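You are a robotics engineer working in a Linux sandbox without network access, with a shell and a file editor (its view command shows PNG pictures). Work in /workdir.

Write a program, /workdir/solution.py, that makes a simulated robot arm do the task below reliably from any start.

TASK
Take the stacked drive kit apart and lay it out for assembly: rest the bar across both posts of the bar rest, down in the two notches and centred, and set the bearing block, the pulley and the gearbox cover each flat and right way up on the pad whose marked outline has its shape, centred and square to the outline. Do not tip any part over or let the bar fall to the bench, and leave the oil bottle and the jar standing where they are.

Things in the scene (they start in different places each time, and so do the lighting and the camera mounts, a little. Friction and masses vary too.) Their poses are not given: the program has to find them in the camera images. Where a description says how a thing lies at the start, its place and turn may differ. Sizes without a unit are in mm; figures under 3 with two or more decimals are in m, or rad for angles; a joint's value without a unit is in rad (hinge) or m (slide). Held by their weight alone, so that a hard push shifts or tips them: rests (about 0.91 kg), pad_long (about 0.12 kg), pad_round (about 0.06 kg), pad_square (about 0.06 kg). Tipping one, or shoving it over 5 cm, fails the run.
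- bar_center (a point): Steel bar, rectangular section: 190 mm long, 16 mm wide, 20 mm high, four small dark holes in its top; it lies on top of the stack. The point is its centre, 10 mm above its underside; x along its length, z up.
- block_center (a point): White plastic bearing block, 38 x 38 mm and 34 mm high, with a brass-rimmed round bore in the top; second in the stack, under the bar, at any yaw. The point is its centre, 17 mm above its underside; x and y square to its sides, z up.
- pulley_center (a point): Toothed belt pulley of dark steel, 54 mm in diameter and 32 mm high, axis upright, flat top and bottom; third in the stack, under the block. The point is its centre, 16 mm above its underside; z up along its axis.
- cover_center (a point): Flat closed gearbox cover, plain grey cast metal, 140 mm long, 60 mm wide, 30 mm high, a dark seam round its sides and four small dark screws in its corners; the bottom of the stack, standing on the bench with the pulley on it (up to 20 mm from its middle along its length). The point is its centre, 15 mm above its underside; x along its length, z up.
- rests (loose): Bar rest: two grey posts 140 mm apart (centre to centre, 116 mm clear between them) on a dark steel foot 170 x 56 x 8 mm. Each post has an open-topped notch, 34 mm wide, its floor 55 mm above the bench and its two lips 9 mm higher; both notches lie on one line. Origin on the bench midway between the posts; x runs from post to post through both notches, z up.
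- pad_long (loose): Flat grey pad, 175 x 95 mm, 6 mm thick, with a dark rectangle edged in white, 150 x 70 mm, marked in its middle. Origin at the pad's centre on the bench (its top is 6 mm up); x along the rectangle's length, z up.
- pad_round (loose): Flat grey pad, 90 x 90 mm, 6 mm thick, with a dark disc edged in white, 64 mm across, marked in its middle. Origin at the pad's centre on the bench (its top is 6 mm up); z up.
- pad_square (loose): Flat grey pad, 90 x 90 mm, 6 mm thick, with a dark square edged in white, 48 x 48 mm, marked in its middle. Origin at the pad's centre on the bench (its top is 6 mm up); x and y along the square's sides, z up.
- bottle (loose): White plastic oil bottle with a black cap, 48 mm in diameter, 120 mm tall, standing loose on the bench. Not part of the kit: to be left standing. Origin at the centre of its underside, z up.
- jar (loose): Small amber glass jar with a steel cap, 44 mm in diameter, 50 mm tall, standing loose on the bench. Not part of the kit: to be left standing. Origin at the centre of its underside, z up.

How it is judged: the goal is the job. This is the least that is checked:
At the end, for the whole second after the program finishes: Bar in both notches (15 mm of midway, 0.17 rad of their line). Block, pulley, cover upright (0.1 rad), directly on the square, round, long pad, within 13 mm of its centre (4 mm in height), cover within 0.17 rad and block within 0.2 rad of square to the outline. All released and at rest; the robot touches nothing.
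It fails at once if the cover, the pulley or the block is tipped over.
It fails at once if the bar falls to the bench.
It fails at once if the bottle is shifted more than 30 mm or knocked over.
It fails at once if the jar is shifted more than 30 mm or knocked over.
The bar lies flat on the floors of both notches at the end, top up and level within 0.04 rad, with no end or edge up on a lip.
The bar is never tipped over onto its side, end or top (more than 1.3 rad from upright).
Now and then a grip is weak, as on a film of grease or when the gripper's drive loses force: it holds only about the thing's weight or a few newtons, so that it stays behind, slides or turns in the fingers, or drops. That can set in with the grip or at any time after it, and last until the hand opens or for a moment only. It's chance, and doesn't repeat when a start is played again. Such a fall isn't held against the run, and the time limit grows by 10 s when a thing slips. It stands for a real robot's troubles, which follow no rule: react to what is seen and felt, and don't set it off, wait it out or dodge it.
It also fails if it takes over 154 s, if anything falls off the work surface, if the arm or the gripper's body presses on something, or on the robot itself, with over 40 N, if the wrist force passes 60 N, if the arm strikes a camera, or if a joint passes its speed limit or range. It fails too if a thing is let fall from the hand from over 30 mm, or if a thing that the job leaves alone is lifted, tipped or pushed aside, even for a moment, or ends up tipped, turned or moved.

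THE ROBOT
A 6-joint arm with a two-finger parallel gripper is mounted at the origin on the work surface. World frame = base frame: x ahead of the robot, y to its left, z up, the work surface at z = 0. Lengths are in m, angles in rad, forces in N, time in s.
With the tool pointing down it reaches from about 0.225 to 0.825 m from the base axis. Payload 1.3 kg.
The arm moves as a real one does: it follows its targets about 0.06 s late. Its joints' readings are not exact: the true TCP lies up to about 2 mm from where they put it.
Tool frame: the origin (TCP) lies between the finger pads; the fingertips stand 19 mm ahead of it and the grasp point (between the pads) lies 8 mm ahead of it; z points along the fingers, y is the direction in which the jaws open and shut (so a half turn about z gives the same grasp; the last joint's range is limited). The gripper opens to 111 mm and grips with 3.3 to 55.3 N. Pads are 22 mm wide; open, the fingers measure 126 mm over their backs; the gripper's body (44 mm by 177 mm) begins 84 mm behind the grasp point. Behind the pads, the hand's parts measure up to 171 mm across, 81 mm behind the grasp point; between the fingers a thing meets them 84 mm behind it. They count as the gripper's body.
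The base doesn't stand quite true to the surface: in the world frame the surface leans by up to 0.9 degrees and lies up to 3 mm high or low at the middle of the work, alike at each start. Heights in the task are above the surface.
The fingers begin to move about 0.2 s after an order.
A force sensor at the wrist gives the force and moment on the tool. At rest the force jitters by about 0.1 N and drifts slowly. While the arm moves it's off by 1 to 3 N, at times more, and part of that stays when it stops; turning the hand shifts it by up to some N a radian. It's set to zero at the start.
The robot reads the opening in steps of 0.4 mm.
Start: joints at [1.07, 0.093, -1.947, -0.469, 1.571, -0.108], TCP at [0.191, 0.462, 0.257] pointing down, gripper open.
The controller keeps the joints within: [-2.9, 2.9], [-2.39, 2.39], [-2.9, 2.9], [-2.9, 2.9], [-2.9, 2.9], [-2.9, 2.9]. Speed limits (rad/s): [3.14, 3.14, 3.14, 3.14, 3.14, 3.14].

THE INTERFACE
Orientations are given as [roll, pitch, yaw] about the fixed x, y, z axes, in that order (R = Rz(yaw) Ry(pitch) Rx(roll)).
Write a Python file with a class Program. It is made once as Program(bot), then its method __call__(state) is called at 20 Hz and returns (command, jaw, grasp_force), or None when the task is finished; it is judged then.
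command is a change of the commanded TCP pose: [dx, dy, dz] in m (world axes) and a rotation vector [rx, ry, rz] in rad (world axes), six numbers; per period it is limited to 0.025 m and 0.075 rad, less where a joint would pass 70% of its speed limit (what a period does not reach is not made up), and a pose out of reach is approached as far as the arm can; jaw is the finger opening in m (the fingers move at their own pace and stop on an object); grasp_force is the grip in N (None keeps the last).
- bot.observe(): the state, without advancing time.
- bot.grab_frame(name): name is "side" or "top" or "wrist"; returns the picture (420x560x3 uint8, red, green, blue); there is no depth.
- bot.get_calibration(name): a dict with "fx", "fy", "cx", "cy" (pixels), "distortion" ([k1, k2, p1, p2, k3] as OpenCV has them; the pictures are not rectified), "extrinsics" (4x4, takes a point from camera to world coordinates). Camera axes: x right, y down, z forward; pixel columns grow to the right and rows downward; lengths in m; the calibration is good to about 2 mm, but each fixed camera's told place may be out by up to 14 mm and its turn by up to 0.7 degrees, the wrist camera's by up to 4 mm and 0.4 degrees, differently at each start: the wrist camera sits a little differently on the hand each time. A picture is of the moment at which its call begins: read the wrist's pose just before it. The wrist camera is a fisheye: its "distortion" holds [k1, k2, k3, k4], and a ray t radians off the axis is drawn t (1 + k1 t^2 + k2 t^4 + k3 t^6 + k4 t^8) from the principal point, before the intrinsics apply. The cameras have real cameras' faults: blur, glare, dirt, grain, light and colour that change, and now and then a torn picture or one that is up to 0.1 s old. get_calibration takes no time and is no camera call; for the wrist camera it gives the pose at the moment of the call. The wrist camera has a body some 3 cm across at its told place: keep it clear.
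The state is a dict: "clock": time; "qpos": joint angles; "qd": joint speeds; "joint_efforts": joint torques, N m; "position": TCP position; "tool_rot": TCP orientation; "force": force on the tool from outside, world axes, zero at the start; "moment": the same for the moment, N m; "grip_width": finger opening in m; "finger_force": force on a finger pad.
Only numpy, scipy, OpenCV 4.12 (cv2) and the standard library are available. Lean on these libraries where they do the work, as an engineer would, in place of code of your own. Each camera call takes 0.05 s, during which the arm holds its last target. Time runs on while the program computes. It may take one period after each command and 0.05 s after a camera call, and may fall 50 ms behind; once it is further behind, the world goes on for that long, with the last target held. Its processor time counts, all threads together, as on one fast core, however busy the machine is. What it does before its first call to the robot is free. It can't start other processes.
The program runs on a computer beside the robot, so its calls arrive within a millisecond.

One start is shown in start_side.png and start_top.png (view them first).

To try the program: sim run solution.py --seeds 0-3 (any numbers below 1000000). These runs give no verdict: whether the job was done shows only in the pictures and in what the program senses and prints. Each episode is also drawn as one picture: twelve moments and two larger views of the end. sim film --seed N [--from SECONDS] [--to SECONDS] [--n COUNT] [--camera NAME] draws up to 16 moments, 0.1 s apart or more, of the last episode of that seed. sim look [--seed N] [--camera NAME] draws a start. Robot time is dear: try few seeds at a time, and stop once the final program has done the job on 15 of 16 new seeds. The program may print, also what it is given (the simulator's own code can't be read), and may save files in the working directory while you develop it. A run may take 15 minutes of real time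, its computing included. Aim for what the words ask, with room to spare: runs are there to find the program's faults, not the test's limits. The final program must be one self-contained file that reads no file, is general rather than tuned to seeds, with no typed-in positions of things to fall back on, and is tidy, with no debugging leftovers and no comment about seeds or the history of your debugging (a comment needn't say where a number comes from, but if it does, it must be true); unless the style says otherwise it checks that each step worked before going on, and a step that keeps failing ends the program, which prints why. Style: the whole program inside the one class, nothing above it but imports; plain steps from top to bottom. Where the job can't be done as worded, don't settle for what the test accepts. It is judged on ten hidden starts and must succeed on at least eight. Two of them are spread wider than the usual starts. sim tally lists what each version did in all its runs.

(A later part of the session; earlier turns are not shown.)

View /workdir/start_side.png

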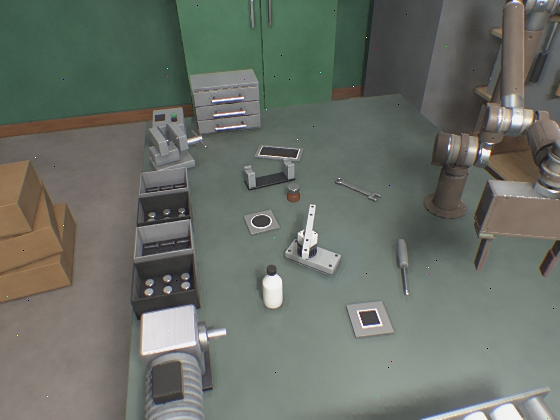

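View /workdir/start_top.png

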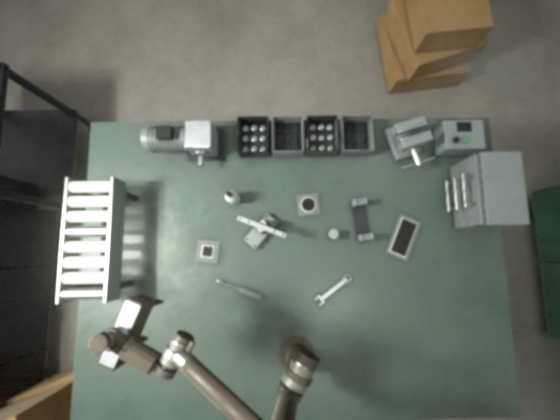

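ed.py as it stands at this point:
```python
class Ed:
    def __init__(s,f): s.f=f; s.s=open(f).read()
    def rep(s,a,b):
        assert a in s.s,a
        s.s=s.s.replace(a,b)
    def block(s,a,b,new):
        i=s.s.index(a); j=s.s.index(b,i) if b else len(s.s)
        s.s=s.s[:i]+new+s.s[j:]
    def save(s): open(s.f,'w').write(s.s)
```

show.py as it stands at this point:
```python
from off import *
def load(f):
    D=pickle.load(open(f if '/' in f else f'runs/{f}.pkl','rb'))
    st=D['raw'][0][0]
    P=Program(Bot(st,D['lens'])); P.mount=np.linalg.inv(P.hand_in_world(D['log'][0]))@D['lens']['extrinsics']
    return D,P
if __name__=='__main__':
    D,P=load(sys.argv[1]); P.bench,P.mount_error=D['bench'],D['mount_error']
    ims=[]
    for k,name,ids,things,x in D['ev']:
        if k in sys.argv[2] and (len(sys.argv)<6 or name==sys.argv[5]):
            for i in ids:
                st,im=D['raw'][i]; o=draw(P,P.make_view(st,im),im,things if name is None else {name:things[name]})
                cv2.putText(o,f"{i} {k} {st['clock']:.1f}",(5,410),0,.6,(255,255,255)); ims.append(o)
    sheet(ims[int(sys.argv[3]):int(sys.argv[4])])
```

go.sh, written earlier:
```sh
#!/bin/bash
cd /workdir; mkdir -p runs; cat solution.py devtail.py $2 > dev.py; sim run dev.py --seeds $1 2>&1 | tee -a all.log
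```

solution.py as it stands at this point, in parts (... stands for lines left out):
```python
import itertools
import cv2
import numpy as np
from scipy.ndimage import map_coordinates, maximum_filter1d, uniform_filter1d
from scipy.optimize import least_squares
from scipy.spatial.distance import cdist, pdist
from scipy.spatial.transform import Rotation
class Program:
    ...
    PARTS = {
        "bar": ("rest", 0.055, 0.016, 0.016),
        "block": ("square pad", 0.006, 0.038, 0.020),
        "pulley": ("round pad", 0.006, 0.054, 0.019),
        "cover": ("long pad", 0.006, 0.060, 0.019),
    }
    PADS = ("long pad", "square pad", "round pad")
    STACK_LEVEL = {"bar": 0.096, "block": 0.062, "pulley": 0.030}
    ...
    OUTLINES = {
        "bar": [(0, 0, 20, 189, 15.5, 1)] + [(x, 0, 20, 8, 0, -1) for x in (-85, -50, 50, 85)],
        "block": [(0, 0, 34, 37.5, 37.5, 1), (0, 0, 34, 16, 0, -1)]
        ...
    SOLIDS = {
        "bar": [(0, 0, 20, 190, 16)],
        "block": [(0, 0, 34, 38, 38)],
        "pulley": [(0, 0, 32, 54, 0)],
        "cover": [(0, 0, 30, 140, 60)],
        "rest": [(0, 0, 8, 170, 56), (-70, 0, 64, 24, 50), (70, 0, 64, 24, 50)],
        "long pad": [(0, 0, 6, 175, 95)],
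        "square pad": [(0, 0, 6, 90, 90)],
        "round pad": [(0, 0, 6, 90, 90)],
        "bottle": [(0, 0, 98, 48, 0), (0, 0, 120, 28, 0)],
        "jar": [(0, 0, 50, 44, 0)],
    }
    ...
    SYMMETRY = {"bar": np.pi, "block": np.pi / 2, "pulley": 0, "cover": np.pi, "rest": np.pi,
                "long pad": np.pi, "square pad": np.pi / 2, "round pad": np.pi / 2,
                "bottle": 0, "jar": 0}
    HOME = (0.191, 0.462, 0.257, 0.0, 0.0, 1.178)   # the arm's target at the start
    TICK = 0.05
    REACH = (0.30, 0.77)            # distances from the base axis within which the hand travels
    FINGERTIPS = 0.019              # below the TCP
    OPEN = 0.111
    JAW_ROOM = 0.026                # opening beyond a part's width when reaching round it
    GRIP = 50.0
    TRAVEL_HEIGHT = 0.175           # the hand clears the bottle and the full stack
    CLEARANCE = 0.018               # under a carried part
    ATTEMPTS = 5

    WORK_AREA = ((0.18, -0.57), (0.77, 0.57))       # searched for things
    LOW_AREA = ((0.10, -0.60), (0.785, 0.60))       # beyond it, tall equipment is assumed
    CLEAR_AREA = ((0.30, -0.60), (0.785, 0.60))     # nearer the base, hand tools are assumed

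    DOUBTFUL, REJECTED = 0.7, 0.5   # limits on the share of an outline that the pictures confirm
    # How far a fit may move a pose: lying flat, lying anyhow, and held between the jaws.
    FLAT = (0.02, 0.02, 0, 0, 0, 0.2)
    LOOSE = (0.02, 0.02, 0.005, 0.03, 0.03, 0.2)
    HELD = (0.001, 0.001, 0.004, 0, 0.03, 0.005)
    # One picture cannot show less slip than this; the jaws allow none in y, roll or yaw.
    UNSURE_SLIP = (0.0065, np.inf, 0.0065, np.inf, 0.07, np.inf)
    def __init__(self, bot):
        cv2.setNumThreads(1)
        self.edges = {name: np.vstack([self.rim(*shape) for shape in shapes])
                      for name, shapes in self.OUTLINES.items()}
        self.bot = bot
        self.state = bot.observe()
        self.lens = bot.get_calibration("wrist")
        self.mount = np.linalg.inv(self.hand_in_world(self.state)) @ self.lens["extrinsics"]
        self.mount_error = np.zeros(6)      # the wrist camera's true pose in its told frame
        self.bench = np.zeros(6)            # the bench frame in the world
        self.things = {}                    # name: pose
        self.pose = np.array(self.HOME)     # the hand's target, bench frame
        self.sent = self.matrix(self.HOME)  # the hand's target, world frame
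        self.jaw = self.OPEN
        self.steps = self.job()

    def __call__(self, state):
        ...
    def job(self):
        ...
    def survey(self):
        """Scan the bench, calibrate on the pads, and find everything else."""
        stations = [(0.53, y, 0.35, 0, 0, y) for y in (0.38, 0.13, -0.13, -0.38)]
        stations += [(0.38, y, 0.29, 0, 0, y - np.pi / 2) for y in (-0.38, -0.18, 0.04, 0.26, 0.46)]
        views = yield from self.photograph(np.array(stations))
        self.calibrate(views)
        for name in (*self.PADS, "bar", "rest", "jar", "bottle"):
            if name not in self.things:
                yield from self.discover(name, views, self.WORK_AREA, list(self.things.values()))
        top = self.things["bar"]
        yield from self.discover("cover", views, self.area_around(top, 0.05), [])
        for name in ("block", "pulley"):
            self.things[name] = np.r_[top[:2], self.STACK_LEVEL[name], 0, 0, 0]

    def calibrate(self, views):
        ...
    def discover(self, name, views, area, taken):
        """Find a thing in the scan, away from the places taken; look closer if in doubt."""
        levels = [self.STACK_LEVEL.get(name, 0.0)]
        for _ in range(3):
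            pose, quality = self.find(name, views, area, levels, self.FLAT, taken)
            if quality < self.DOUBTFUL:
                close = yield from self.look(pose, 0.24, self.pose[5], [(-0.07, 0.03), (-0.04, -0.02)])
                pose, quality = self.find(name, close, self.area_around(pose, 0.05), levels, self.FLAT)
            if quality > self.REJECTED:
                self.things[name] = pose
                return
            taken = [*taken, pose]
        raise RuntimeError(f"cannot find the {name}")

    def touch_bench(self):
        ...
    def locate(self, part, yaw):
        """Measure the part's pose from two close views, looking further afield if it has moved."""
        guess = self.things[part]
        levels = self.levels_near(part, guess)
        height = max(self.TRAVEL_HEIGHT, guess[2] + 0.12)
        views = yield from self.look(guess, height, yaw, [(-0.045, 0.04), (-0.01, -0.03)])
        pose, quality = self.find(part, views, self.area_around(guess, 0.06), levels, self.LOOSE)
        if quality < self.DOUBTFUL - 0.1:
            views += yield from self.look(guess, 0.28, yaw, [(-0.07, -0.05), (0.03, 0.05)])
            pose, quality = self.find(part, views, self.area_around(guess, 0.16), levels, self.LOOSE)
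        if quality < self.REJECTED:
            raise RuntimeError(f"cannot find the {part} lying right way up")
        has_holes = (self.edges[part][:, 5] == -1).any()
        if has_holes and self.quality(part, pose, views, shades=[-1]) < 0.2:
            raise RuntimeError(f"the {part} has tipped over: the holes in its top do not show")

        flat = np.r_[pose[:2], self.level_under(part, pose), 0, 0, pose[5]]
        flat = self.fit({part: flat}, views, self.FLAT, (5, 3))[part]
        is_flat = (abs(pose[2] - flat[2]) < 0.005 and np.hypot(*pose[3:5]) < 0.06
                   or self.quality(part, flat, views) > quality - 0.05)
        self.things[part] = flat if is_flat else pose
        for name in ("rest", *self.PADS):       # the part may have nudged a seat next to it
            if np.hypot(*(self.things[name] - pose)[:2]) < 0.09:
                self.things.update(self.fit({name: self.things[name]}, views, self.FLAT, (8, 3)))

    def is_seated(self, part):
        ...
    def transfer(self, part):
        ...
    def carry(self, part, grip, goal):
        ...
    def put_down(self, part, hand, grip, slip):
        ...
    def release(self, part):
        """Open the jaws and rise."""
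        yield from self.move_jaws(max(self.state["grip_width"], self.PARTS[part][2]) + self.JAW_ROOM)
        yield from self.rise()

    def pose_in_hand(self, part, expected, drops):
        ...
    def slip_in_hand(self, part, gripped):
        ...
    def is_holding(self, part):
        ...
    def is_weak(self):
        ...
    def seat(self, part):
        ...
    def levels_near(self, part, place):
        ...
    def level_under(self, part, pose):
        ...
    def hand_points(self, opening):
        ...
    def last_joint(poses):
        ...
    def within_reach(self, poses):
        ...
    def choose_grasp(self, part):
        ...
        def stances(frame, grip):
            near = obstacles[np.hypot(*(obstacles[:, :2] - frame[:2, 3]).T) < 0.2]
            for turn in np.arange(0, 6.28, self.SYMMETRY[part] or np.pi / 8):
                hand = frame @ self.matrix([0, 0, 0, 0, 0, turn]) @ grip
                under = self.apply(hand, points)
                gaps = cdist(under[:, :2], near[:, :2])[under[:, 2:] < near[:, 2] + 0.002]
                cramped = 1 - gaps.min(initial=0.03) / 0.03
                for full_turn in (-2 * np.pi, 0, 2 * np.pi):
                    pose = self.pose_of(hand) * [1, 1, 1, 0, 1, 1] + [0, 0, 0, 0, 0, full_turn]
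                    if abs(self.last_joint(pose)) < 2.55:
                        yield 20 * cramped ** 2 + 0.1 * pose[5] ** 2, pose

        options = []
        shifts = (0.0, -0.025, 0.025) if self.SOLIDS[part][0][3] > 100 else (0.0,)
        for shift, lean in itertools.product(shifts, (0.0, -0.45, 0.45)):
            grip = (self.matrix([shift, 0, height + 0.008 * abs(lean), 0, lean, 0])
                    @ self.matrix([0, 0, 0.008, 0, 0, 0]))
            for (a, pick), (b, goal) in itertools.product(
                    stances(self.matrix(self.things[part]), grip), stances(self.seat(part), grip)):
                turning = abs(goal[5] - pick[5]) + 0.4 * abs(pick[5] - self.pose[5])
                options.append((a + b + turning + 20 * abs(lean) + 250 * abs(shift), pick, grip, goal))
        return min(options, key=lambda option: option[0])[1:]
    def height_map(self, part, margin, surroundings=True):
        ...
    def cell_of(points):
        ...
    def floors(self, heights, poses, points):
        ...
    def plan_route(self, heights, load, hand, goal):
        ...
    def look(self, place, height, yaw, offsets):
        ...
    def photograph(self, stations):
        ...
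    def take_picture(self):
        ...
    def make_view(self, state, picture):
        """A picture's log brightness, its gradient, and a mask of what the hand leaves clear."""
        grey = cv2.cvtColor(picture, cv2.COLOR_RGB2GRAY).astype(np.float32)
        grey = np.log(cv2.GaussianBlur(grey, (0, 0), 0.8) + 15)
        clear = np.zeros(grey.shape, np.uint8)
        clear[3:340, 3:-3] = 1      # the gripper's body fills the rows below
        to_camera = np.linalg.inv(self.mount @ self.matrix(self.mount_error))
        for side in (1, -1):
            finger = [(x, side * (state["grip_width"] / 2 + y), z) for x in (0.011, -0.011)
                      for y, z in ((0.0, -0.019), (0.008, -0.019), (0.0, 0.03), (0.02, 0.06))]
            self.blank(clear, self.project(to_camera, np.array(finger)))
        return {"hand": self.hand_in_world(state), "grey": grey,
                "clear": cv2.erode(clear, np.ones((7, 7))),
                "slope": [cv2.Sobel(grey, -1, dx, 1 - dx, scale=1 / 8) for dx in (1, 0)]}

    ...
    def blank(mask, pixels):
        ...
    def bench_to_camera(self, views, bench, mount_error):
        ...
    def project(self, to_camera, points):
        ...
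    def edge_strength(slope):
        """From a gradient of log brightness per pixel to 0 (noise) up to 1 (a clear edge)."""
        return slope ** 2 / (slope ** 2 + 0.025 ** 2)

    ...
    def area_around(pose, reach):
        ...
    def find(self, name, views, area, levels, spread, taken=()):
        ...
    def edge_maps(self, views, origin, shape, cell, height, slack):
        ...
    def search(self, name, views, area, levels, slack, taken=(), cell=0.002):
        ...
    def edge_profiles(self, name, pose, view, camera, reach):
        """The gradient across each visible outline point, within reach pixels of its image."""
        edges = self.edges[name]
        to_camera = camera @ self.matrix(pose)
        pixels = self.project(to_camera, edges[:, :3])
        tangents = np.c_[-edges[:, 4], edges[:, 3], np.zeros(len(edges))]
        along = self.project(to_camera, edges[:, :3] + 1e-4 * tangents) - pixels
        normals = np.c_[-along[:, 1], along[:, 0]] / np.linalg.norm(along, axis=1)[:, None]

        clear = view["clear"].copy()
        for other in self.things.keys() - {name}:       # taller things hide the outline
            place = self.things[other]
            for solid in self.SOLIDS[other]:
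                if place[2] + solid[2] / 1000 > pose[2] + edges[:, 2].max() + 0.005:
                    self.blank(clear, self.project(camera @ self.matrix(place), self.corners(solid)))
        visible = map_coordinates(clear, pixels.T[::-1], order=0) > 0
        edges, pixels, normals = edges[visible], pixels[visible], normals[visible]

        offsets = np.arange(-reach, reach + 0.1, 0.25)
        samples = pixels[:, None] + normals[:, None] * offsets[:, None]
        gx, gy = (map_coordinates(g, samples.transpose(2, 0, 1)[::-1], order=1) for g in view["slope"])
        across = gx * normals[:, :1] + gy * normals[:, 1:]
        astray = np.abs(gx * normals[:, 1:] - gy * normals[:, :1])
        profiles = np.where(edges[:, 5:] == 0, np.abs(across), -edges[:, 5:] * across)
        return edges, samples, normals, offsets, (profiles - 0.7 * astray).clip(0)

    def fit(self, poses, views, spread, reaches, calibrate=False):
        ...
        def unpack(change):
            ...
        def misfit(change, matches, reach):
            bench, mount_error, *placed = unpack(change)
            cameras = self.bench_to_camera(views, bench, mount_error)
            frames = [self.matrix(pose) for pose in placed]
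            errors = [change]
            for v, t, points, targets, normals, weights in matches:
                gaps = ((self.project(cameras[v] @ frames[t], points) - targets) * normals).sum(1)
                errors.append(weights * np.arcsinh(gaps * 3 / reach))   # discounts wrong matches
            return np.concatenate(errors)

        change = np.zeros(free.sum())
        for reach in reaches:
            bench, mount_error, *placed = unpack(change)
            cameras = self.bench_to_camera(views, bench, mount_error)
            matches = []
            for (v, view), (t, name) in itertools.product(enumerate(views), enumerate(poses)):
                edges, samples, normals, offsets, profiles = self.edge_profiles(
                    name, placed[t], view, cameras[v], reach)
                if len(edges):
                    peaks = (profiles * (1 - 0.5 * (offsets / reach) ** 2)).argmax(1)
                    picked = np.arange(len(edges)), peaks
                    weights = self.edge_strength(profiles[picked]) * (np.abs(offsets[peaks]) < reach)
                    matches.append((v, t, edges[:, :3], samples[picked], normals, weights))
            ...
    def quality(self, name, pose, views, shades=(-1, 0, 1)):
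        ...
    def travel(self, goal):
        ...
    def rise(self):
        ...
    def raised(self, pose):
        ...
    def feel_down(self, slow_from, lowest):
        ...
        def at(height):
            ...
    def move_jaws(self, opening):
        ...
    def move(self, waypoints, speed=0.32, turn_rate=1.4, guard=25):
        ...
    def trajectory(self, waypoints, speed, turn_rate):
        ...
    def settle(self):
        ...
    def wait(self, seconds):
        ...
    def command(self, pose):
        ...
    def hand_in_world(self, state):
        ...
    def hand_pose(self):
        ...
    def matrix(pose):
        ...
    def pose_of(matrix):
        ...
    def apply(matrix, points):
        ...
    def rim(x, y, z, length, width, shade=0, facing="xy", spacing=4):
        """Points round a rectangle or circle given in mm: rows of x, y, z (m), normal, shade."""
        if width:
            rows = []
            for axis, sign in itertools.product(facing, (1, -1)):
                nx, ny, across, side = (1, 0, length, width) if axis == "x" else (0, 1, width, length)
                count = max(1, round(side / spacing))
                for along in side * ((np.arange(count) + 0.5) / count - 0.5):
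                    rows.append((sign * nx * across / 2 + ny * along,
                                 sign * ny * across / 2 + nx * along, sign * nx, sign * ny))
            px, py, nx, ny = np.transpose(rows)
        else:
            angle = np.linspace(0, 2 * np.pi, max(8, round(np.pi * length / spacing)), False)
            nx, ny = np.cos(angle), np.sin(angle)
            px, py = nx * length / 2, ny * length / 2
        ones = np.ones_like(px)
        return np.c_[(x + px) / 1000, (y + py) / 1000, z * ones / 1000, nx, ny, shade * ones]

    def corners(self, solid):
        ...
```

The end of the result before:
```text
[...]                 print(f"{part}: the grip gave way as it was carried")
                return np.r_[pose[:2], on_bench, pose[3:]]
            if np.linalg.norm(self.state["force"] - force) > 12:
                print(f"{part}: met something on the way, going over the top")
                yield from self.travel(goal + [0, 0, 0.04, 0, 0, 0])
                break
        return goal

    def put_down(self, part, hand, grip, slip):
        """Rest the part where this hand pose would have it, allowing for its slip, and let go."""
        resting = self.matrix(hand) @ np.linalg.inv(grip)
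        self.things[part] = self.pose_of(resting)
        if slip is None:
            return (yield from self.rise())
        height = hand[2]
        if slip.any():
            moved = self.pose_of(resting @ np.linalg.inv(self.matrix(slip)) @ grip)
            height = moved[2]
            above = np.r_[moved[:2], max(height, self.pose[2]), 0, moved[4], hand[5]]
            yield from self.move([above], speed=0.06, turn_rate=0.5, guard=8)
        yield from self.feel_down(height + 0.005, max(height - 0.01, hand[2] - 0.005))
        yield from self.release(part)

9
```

```bash
cd /workdir; cat > edit8.py <<'E'
from ed import Ed
e=Ed('solution.py'); rep=e.rep
rep("shades=[-1]) < 0.2:","shades=[-1]) < 0.35:")
rep("""        stations += [(0.38, y, 0.29, 0, 0, y - np.pi / 2) for y in (-0.38, -0.18, 0.04, 0.26, 0.46)]""","""        stations += [(0.38, y, 0.29, 0, 0, y - np.pi / 2)
                     for y in (-0.38, -0.18, 0.04, 0.26, 0.46)]""")
rep("""                close = yield from self.look(pose, 0.24, self.pose[5], [(-0.07, 0.03), (-0.04, -0.02)])
                pose, quality = self.find(name, close, self.area_around(pose, 0.05), levels, self.FLAT)
""","""                offsets = [(-0.07, 0.03), (-0.04, -0.02)]
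                close = yield from self.look(pose, 0.24, self.pose[5], offsets)
                nearby = self.area_around(pose, 0.05)
                pose, quality = self.find(name, close, nearby, levels, self.FLAT)
""")
rep("""        pose, quality = self.find(part, views, self.area_around(guess, 0.06), levels, self.LOOSE)
""","""        near, far = self.area_around(guess, 0.06), self.area_around(guess, 0.16)
        pose, quality = self.find(part, views, near, levels, self.LOOSE)
""")
rep("self.find(part, views, self.area_around(guess, 0.16), levels","self.find(part, views, far, levels")
rep("""        yield from self.move_jaws(max(self.state["grip_width"], self.PARTS[part][2]) + self.JAW_ROOM)
""","""        width = max(self.state["grip_width"], self.PARTS[part][2])
        yield from self.move_jaws(width + self.JAW_ROOM)
""")
rep("""                options.append((a + b + turning + 20 * abs(lean) + 250 * abs(shift), pick, grip, goal))
""","""                cost = a + b + turning + 20 * abs(lean) + 250 * abs(shift)
                options.append((cost, pick, grip, goal))
""")
rep("""                    self.blank(clear, self.project(camera @ self.matrix(place), self.corners(solid)))
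""","""                    corners = self.apply(self.matrix(place), self.corners(solid))
                    self.blank(clear, self.project(camera, corners))
""")
rep("""        gx, gy = (map_coordinates(g, samples.transpose(2, 0, 1)[::-1], order=1) for g in view["slope"])
""","""        gx, gy = (map_coordinates(slope, samples.transpose(2, 0, 1)[::-1], order=1)
                  for slope in view["slope"])
""")
rep("""                    weights = self.edge_strength(profiles[picked]) * (np.abs(offsets[peaks]) < reach)
""","""                    inside = np.abs(offsets[peaks]) < reach
                    weights = self.edge_strength(profiles[picked]) * inside
""")
rep("""                nx, ny, across, side = (1, 0, length, width) if axis == "x" else (0, 1, width, length)
""","""                nx, ny = (1, 0) if axis == "x" else (0, 1)
                across, side = (length, width) if nx else (width, length)
""")
e.save()
E
python3 edit8.py; awk 'length>100' solution.py; md5sum solution.py; sim run solution.py --seeds 1000-1007 2>&1 | tee final1.log
```

```text
b08febac5793bd477a5dee624f51e1c6  solution.py
seed 1000: ran (91.47 s, 5.52 s of it while the program computed)
  peaks (forces smoothed over 0.04 s; joint_speed as a share of its limit): {'wrist_N': 6.1, 'joint_speed': 0.5}
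  printed:
    bar: seated, 2.3 mm off centre, 0.011 rad off square
    block: seated, 1.9 mm off centre, 0.011 rad off square
    pulley: seated, 1.9 mm off centre, 0.000 rad off square
    cover: seated, 1.0 mm off centre, 0.002 rad off square
    Done: all four parts are laid out.
seed 1001: ran (94.54 s, 4.24 s of it while the program computed)
  peaks (forces smoothed over 0.04 s; joint_speed as a share of its limit): {'wrist_N': 6.31, 'joint_speed': 0.47}
  printed:
    bar: seated, 1.3 mm off centre, 0.007 rad off square
    block: seated, 1.9 mm off centre, 0.009 rad off square
    pulley: seated, 1.6 mm off centre, 0.000 rad off square
    cover: seated, 2.0 mm off centre, 0.005 rad off square
    Done: all four parts are laid out.
seed 1002: ran (109.5 s, 6.35 s of it while the program computed)
  peaks (forces smoothed over 0.04 s; joint_speed as a share of its limit): {'wrist_N': 7.92, 'joint_speed': 0.41}
  printed:
    bar: seated, 1.7 mm off centre, 0.012 rad off square
    block: the grip is weak
    block: not seated, 683.2 mm off centre, 0.461 rad off square
    block: seated, 0.7 mm off centre, 0.010 rad off square
    pulley: seated, 1.3 mm off centre, 0.000 rad off square
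    cover: seated, 1.7 mm off centre, 0.004 rad off square
    Done: all four parts are laid out.
seed 1003: ran (89.65 s, 4.9 s of it while the program computed)
  peaks (forces smoothed over 0.04 s; joint_speed as a share of its limit): {'wrist_N': 5.86, 'joint_speed': 0.55}
  printed:
    bar: seated, 1.2 mm off centre, 0.008 rad off square
    block: seated, 1.2 mm off centre, 0.009 rad off square
    pulley: seated, 1.1 mm off centre, 0.000 rad off square
    cover: seated, 1.5 mm off centre, 0.003 rad off square
    Done: all four parts are laid out.
seed 1004: ran (80.41 s, 6.71 s of it while the program computed)
  peaks (forces smoothed over 0.04 s; joint_speed as a share of its limit): {'wrist_N': 5.54, 'joint_speed': 0.41}
  printed:
    bar: seated, 1.2 mm off centre, 0.008 rad off square
    Stopped at 79.1 s: cannot find the block lying right way up.
seed 1005: ran (91.58 s, 4.38 s of it while the program computed)
  peaks (forces smoothed over 0.04 s; joint_speed as a share of its limit): {'wrist_N': 9.26, 'joint_speed': 0.52}
  printed:
    bar: seated, 1.7 mm off centre, 0.006 rad off square
    block: seated, 1.9 mm off centre, 0.000 rad off square
    pulley: seated, 1.7 mm off centre, 0.000 rad off square
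    cover: seated, 2.6 mm off centre, 0.002 rad off square
    Done: all four parts are laid out.
seed 1006: ran (91.83 s, 6.93 s of it while the program computed)
  peaks (forces smoothed over 0.04 s; joint_speed as a share of its limit): {'wrist_N': 5.47, 'joint_speed': 0.49}
  printed:
    bar: seated, 1.8 mm off centre, 0.012 rad off square
    block: seated, 1.6 mm off centre, 0.004 rad off square
    pulley: seated, 1.7 mm off centre, 0.000 rad off square
    cover: seated, 1.9 mm off centre, 0.002 rad off square
    Done: all four parts are laid out.
seed 1007: ran (93.28 s, 5.33 s of it while the program computed)
  peaks (forces smoothed over 0.04 s; joint_speed as a share of its limit): {'wrist_N': 7.74, 'joint_speed': 0.51}
  printed:
    bar: seated, 2.0 mm off centre, 0.009 rad off square
    block: seated, 1.2 mm off centre, 0.011 rad off square
    pulley: seated, 1.9 mm off centre, 0.000 rad off square
    cover: seated, 2.2 mm off centre, 0.004 rad off square
    Done: all four parts are laid out.
seed 1000 drawn, picture: /workdir/pics/film_34_1000.png
seed 1001 drawn, picture: /workdir/pics/film_34_1001.png
seed 1002 drawn, picture: /workdir/pics/film_34_1002.png
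seed 1003 drawn, picture: /workdir/pics/film_34_1003.png
seed 1004 drawn, picture: /workdir/pics/film_34_1004.png
seed 1005 drawn, picture: /workdir/pics/film_34_1005.png
seed 1006 drawn, picture: /workdir/pics/film_34_1006.png
seed 1007 drawn, picture: /workdir/pics/film_34_1007.png
8 run
```

View /workdir/pics/film_34_1004.png

```bash
cd /workdir; sim film --seed 1004 --from 50 --to 79 --n 16 --camera wrist
```

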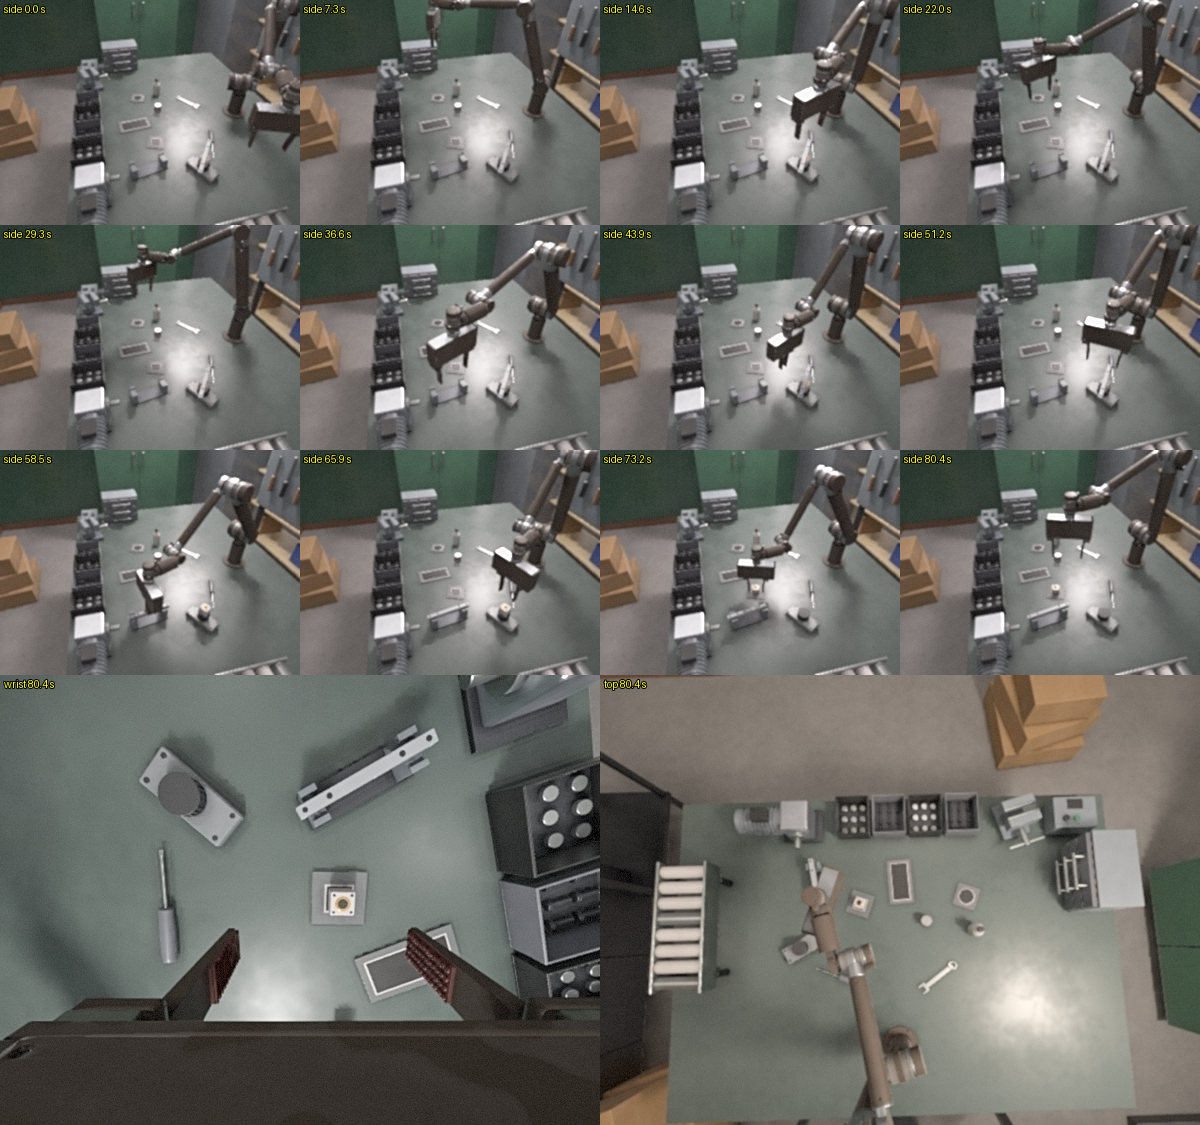

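```text
picture: /workdir/pics/part_1_1004.png
```

```bash
cd /workdir; ./go.sh 1004 > t.log; cat t.log; f=$(grep -o 'runs/.*pkl' t.log); python3 show.py $f scene 0 12; cp m.png m2.png; python3 show.py $f find 0 12
```

View /workdir/m2.png

View /workdir/m.png

```text
seed 1004: ran (81.12 s, 7.47 s of it while the program computed)
  peaks (forces smoothed over 0.04 s; joint_speed as a share of its limit): {'wrist_N': 5.52, 'joint_speed': 0.41}
  printed:
    FILE runs/0547db0c.pkl
    [42.2] bench [ 0.0007  0.0092 -0.0041] mount [-0.0014 -0.0014 -0.0002  0.0063  0.0042 -0.0098] long pad 0.58 long pad 0.58 square pad 0.62 square pad 0.57 round pad 0.52 round pad 0.63 bar 0.49 bar 0.65 rest 0.69 rest 0.69 jar 0.72 bottle 0.45 bottle 0.75 cover 0.75
    [47.1] down True above lowest 7.9
    [51.6] find bar [ 0.366   0.3616  0.097  -0.0194  0.0032  0.9334] 0.64
    [54.4] inhand bar [-0.5  1.9  4.1  0.   3.7  4.1] w 0.0158 ff 49.9 [ 0.3 -0.  -1. ]
    [58.4] WEAK ONSET down 16.6
    [58.8] down True above lowest 9.5
    [62.5] find bar [ 0.5964  0.302   0.0566 -0.0255  0.0059  0.1796] 0.77
    bar: seated, 2.1 mm off centre, 0.015 rad off square
    [65.3] find block [ 0.3606  0.3587  0.0621 -0.0205  0.0201  0.5449] 0.74
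    [73.3] down True above lowest 5.6
    [77.0] find block [ 0.5256  0.1419  0.0062  0.0033 -0.0022  1.2282] 0.53
    [79.7] find block [ 0.5255  0.1424  0.0071 -0.004  -0.0026  1.2261] 0.48
    Stopped at 79.7 s: cannot find the block lying right way up.
seed 1004 drawn, picture: /workdir/pics/film_35_1004.png
1 run
```

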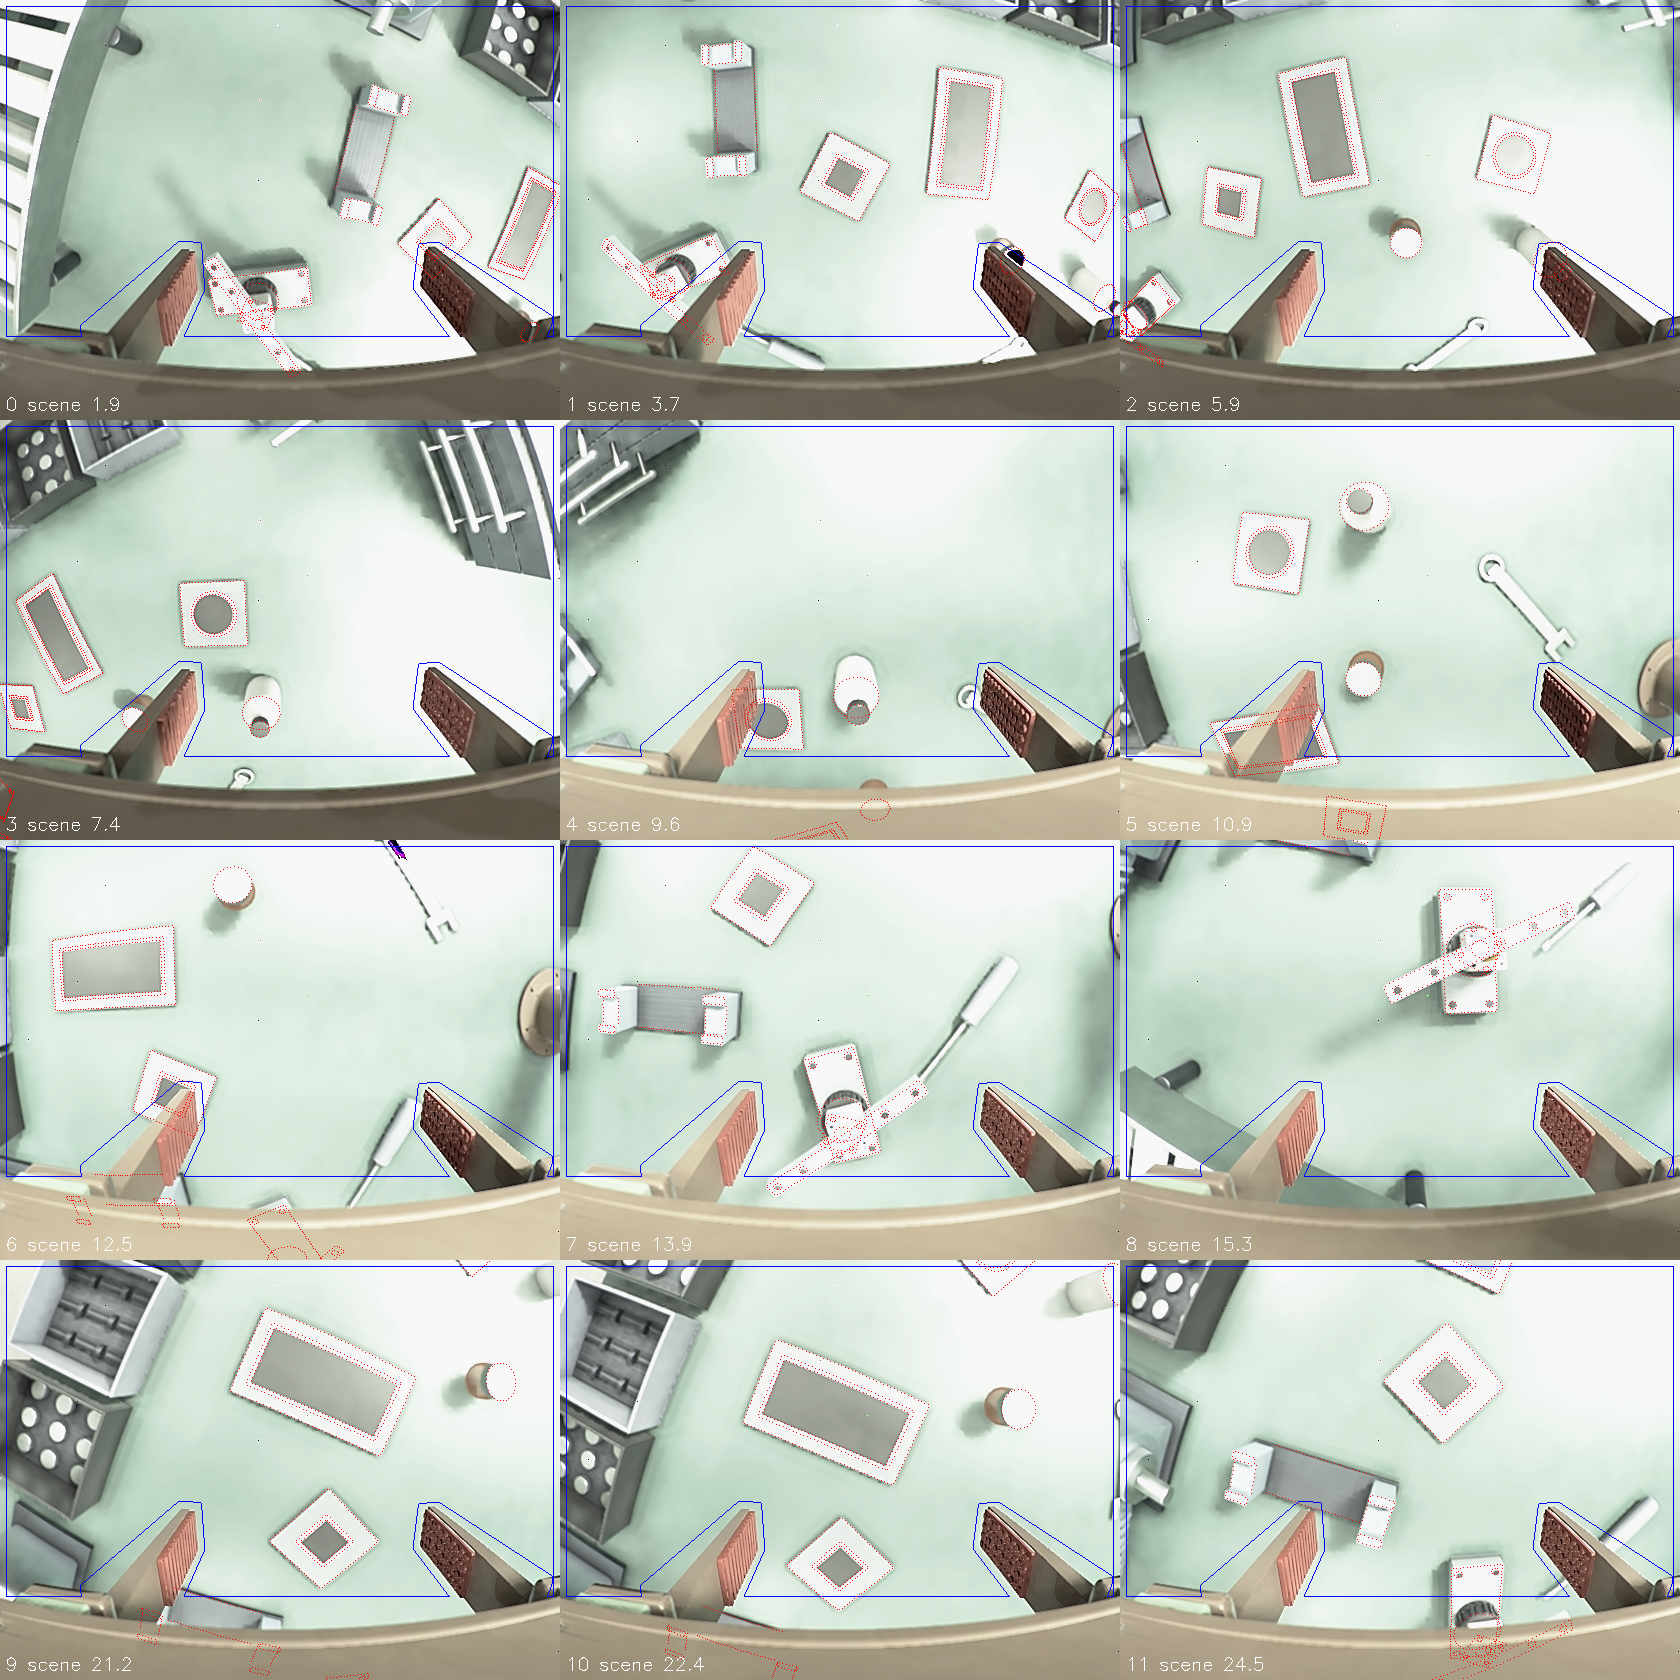

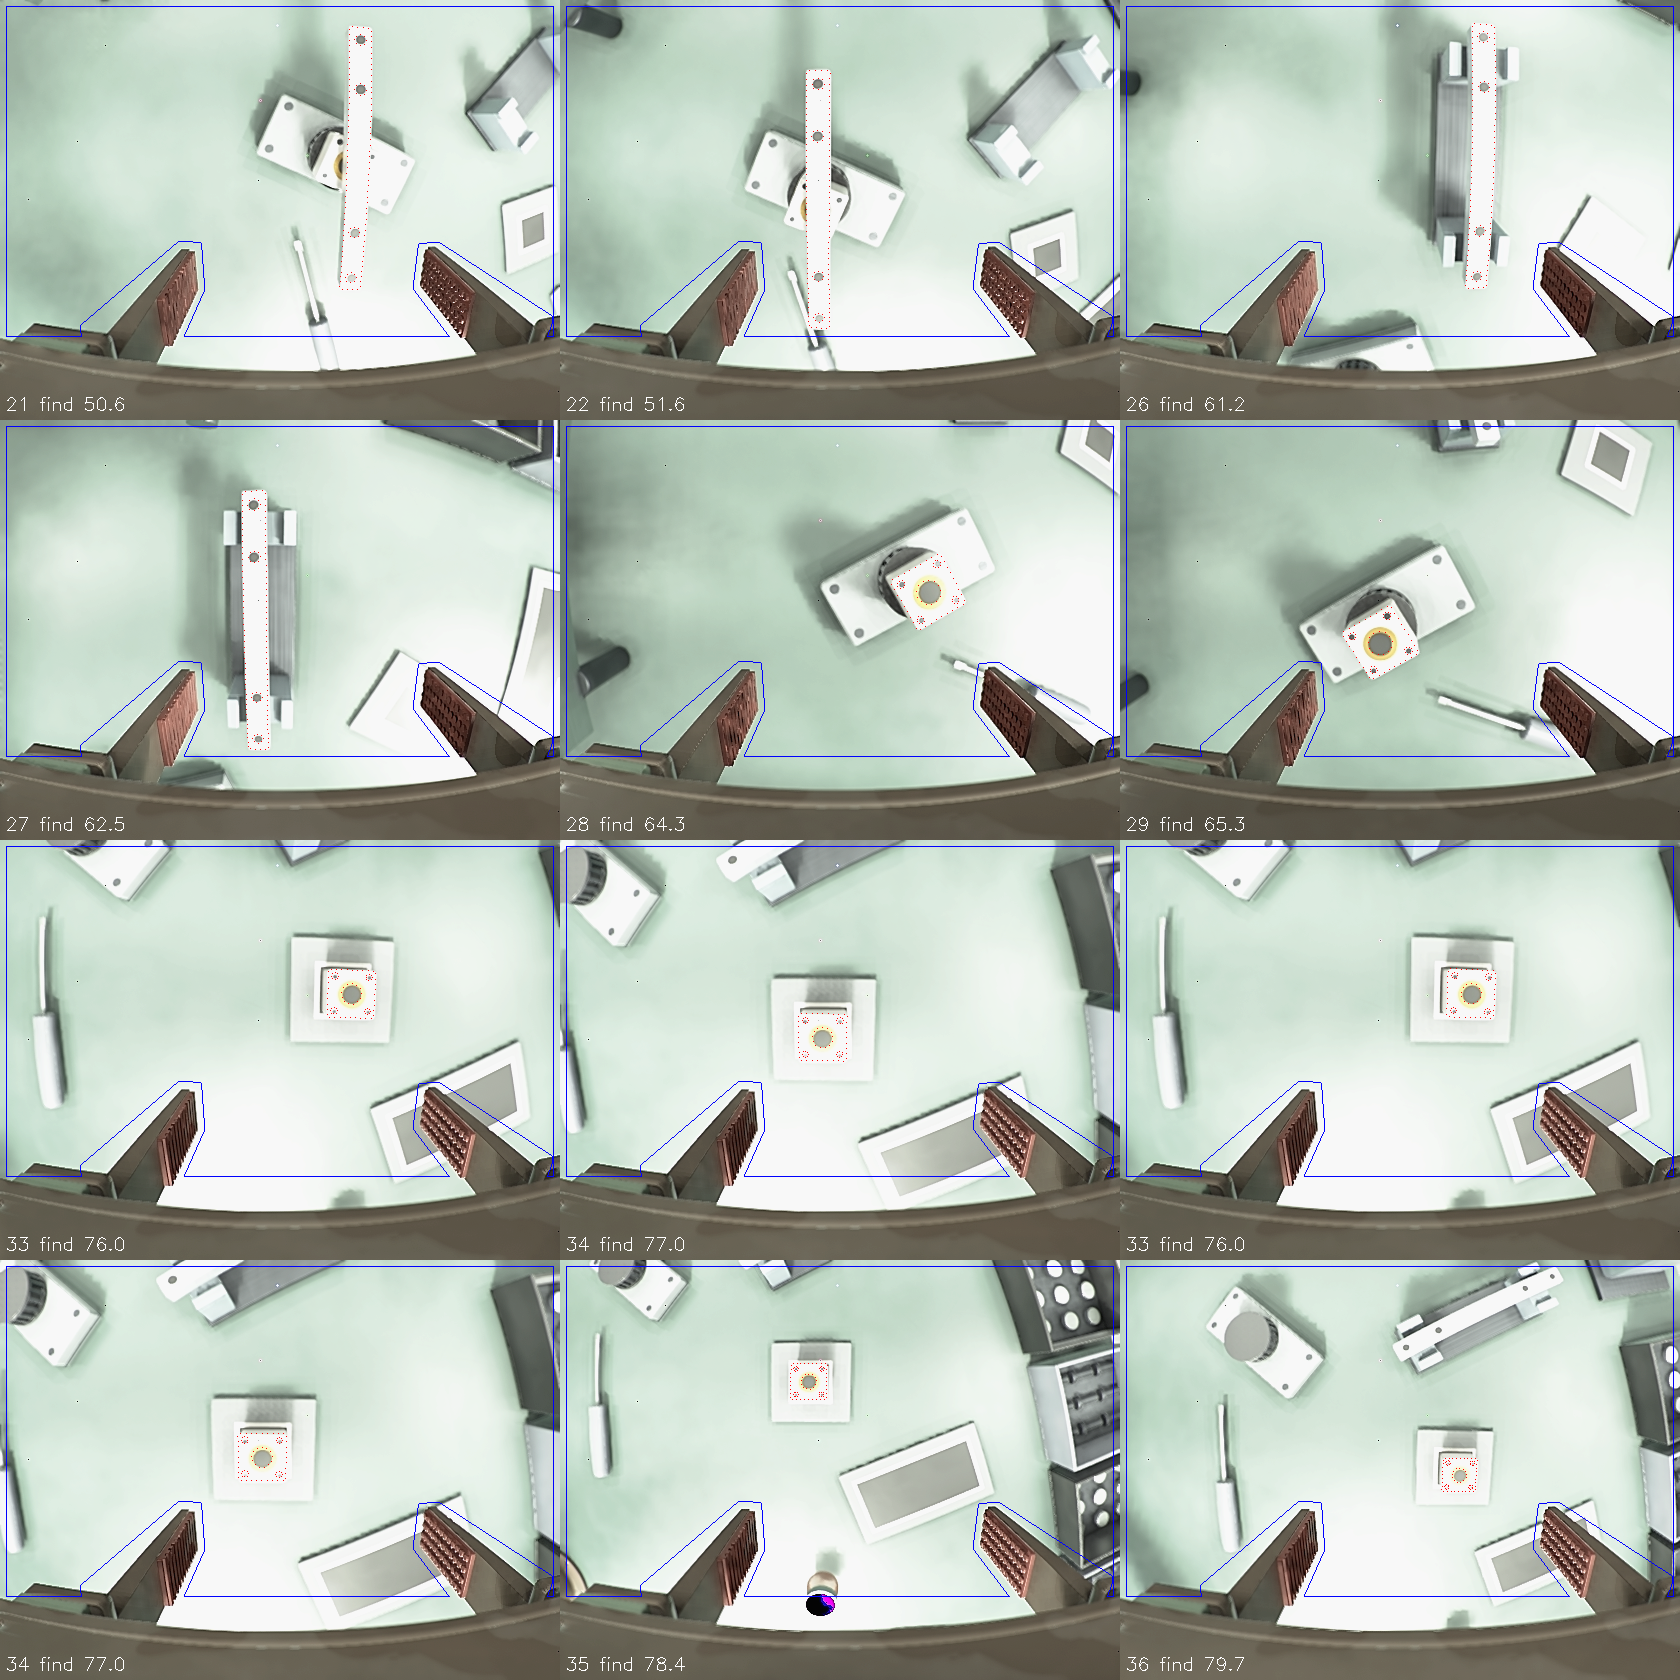

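```bash
cd /workdir; cat > tone.py <<'E'
from show import *
import os
for f in sorted(glob.glob('runs/*.pkl'),key=os.path.getmtime):
    D,P=load(f)
    if len(D['raw'])<9: continue
    r=[]
    for st,im in D['raw'][:9]:
        v=P.make_view(st,im); m=v['clear']>0; g=cv2.GaussianBlur(cv2.cvtColor(im,cv2.COLOR_RGB2GRAY).astype('f4'),(0,0),.8)
        s=np.hypot(*v['slope']); r.append((np.median(g[m]),np.percentile(g[m],99.8),1000*np.median(s[m])))
    r=np.array(r); print(f[5:13],'med',np.percentile(r[:,0],[0,50,100]).round(),'top',np.percentile(r[:,1],[0,50,100]).round(),'noise',np.percentile(r[:,2],[0,50,100]).round(1))
E
python3 tone.py
```

```text
02c69fec med [78. 80. 82.] top [146. 156. 176.] noise [4.4 5.6 7.3]
03cd23b7 med [ 94.  99. 102.] top [172. 177. 177.] noise [2.9 4.1 5.1]
046bc7b2 med [105. 118. 133.] top [177. 177. 177.] noise [3.4 4.1 4.6]
048718a9 med [102. 113. 119.] top [177. 177. 177.] noise [2.4 3.4 4. ]
02a8eb2e med [79. 80. 85.] top [167. 173. 177.] noise [4.5 5.5 7.5]
02b49a23 med [77. 80. 82.] top [169. 173. 177.] noise [4.4 5.2 7. ]
0427e960 med [102. 108. 111.] top [174. 177. 177.] noise [3.  3.4 4.3]
0456396b med [115. 118. 125.] top [176. 177. 177.] noise [2.4 3.  3.7]
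0465fc09 med [102. 118. 126.] top [176. 177. 177.] noise [ 9.7 10.9 12.2]
0384f2ee med [ 94. 107. 123.] top [177. 177. 177.] noise [4.4 5.5 7.4]
0379fdd6 med [ 98. 118. 134.] top [177. 177. 177.] noise [2.4 3.1 4.4]
0302010e med [77. 79. 82.] top [151. 169. 177.] noise [3.1 3.4 5.2]
03df927b med [104. 113. 125.] top [177. 177. 177.] noise [4.  4.4 5.5]
038a5ca8 med [ 95. 116. 124.] top [177. 177. 177.] noise [3.3 3.9 5.3]
0476f509 med [110. 121. 124.] top [177. 177. 177.] noise [7.4 7.8 9. ]
0329f0f2 med [77. 82. 85.] top [152. 171. 176.] noise [3.  3.4 3.6]
03044dd2 med [83. 87. 90.] top [154. 167. 177.] noise [2.8 3.3 5.1]
03af6441 med [ 99. 115. 141.] top [176. 177. 177.] noise [2.6 3.3 4.6]
04254018 med [106. 124. 128.] top [175. 177. 177.] noise [3.4 3.8 4.8]
0329f03f med [77. 82. 85.] top [152. 171. 176.] noise [3.  3.4 3.6]
02ec345e med [75. 80. 88.] top [166. 174. 177.] noise [3.9 5.2 6.4]
030818c2 med [80. 83. 86.] top [160. 169. 177.] noise [5.4 5.9 6.8]
0547db0c med [149. 163. 167.] top [177. 177. 177.] noise [1.1 1.7 2.5]
```

```bash
cd /workdir; cat > edit9.py <<'E'
from ed import Ed
e=Ed('solution.py'); rep=e.rep
rep('''        """A picture's log brightness, its gradient, and a mask of what the hand leaves clear."""''','''        """A picture's brightness, its gradient, and a mask of what the hand leaves clear."""''')
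rep("""        grey = np.log(cv2.GaussianBlur(grey, (0, 0), 0.8) + 15)
""","""        grey = cv2.GaussianBlur(grey, (0, 0), 0.8)
        # A log scale evens out the light; the second term restores contrast lost near white.
        white = max(self.WHITE, np.percentile(grey, 99.8))
        grey = np.log(grey + 15) - 0.35 * np.log((white - grey).clip(0) + 8)
""")
rep("0.025 ** 2)","0.034 ** 2)")
rep("From a gradient of log brightness per pixel","From a brightness gradient per pixel")
rep("    DOUBTFUL, REJECTED =","    WHITE = 177                     # the grey level at which the wrist camera saturates\n    DOUBTFUL, REJECTED =")
e.save()
E
cp solution.py sol_before.py; python3 edit9.py
cat > evalq.py <<'E'
import sys,importlib,os
import show
from show import *
mod=importlib.import_module(sys.argv[1]); show.Program=mod.Program
T={};F={};M={};B=[]
for f in sorted(glob.glob('runs/*.pkl'),key=os.path.getmtime)[5:]:
    D,P=load(f); bright='0547db0c' in f
    ev=[e for e in D['ev'] if e[0]=='scene']
    if not ev: continue
    truth=ev[0][3]; views=[P.make_view(*r) for r in D['raw'][:9]]; P.calibrate(views)
    for n in (*P.PADS,'bar','rest','jar','bottle','cover'):
        if n in P.things: q=P.quality(n,P.things[n],views); p=P.things[n]
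        else:
            area,taken=(P.area_around(P.things['bar'],.05),[]) if n=='cover' else (P.WORK_AREA,list(P.things.values()))
            c=[P.fit({n:p},views,P.FLAT,(5,3))[n] for p,_ in P.search(n,views,area,[P.STACK_LEVEL.get(n,0.)],.002,taken)]
            qs=[P.quality(n,p,views) for p in c]; p=c[np.argmax(qs)]; q=max(qs)
            F.setdefault(n,[]).append(max([x for x,y in zip(qs,c) if np.hypot(*(y-truth[n])[:2])>.01],default=0)); P.things[n]=p
        if np.hypot(*(p-truth[n])[:2])>.004: print('DIFF',f,n,p-truth[n])
        T.setdefault('scan '+n,[]).append(q)
        if bright: B.append((n,round(float(q),2)))
    P.bench,P.mount_error=D['bench'],D['mount_error']
    for k,n,ids,things,x in D['ev']:
        if k=='find':
            P.things=things; vs=[P.make_view(*D['raw'][i]) for i in ids]; p,q=P.find(n,vs,x[0],x[1],x[2])
            m=P.quality(n,p,vs,[-1]) if n!='pulley' else 1
            M.setdefault(n,[]).append((round(float(q),2),round(float(m),2)))
            if bright: B.append((n,round(float(q),2)))
for k,v in T.items(): print(k,np.sort(v)[[0,1,2,len(v)//2]].round(2),'false',np.sort(F.get(k[5:],[0]))[-3:].round(2))
for k,v in M.items(): print(k,sorted(v)[:11])
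print(B)
E
python3 evalq.py sol_before > a.log & python3 evalq.py solution > b.log; wait; cat a.log; echo; cat b.log
```

```text
DIFF runs/02a8eb2e.pkl round pad [-0.0211  0.6415  0.      0.      0.     -0.7546]
scan long pad [0.58 0.81 0.82 0.89] false [0.4]
scan square pad [0.62 0.72 0.82 0.87] false [0.39]
scan round pad [0.52 0.81 0.84 0.91] false [0.33]
scan bar [0.49 0.72 0.73 0.87] false [0.67 0.68 0.68]
scan rest [0.69 0.71 0.77 0.79] false [0.44 0.45 0.48]
scan jar [0.72 0.84 0.84 0.91] false [0.48 0.5  0.53]
scan bottle [0.45 0.5  0.52 0.6 ] false [0.42 0.42 0.44]
scan cover [0.75 0.77 0.78 0.85] false [0.48 0.5  0.55]
bar [(0.41, 0.01), (0.44, 0.01), (0.48, 0.02), (0.49, 0.01), (0.49, 0.01), (0.5, 0.02), (0.55, 0.02), (0.56, 0.02), (0.64, 0.84), (0.78, 0.87), (0.79, 0.79)]
block [(0.24, 0.05), (0.3, 0.0), (0.34, 0.2), (0.43, 0.23), (0.48, 0.63), (0.54, 0.71), (0.74, 0.85), (0.75, 0.87), (0.77, 0.88), (0.77, 0.9), (0.77, 0.9)]
pulley [(0.59, 1.0), (0.6, 1.0), (0.61, 1.0), (0.61, 1.0), (0.67, 1.0), (0.67, 1.0), (0.7, 1.0), (0.7, 1.0), (0.7, 1.0), (0.71, 1.0), (0.72, 1.0)]
cover [(0.75, 0.83), (0.8, 0.86), (0.81, 0.85), (0.82, 0.79), (0.82, 0.89), (0.83, 0.86), (0.83, 0.89), (0.84, 0.82), (0.84, 0.87), (0.85, 0.84), (0.85, 0.87)]
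[('long pad', 0.58), ('square pad', 0.62), ('round pad', 0.52), ('bar', 0.49), ('rest', 0.69), ('jar', 0.72), ('bottle', 0.45), ('cover', 0.75), ('bar', 0.64), ('bar', 0.78), ('block', 0.74), ('block', 0.54), ('block', 0.48)]

DIFF runs/02a8eb2e.pkl round pad [-0.0211  0.6416  0.      0.      0.     -0.7556]
scan long pad [0.77 0.87 0.88 0.92] false [0]
scan square pad [0.8  0.84 0.86 0.92] false [0]
scan round pad [0.73 0.9  0.9  0.92] false [0]
scan bar [0.77 0.82 0.84 0.91] false [0.69 0.7  0.73]
scan rest [0.76 0.77 0.78 0.81] false [0.45 0.47 0.51]
scan jar [0.88 0.88 0.89 0.93] false [0.54 0.56 0.59]
scan bottle [0.61 0.61 0.62 0.67] false [0.46 0.47 0.5 ]
scan cover [0.81 0.83 0.83 0.86] false [0.54 0.54 0.58]
bar [(0.44, 0.03), (0.5, 0.03), (0.51, 0.04), (0.55, 0.03), (0.56, 0.03), (0.61, 0.05), (0.62, 0.06), (0.68, 0.06), (0.79, 0.9), (0.86, 0.89), (0.86, 0.9)]
block [(0.28, 0.09), (0.36, 0.0), (0.39, 0.04), (0.44, 0.26), (0.77, 0.86), (0.8, 0.89), (0.84, 0.9), (0.84, 0.9), (0.85, 0.9), (0.86, 0.9), (0.86, 0.9)]
pulley [(0.54, 1.0), (0.56, 1.0), (0.6, 1.0), (0.6, 1.0), (0.61, 1.0), (0.63, 1.0), (0.7, 1.0), (0.71, 1.0), (0.72, 1.0), (0.73, 1.0), (0.73, 1.0)]
cover [(0.76, 0.83), (0.84, 0.87), (0.85, 0.85), (0.86, 0.9), (0.87, 0.87), (0.87, 0.87), (0.87, 0.9), (0.88, 0.88), (0.88, 0.89), (0.88, 0.89), (0.88, 0.89)]
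[('long pad', 0.77), ('square pad', 0.84), ('round pad', 0.73), ('bar', 0.77), ('rest', 0.85), ('jar', 0.89), ('bottle', 0.66), ('cover', 0.87), ('bar', 0.79), ('bar', 0.89), ('block', 0.84), ('block', 0.77), ('block', 0.8)]
```

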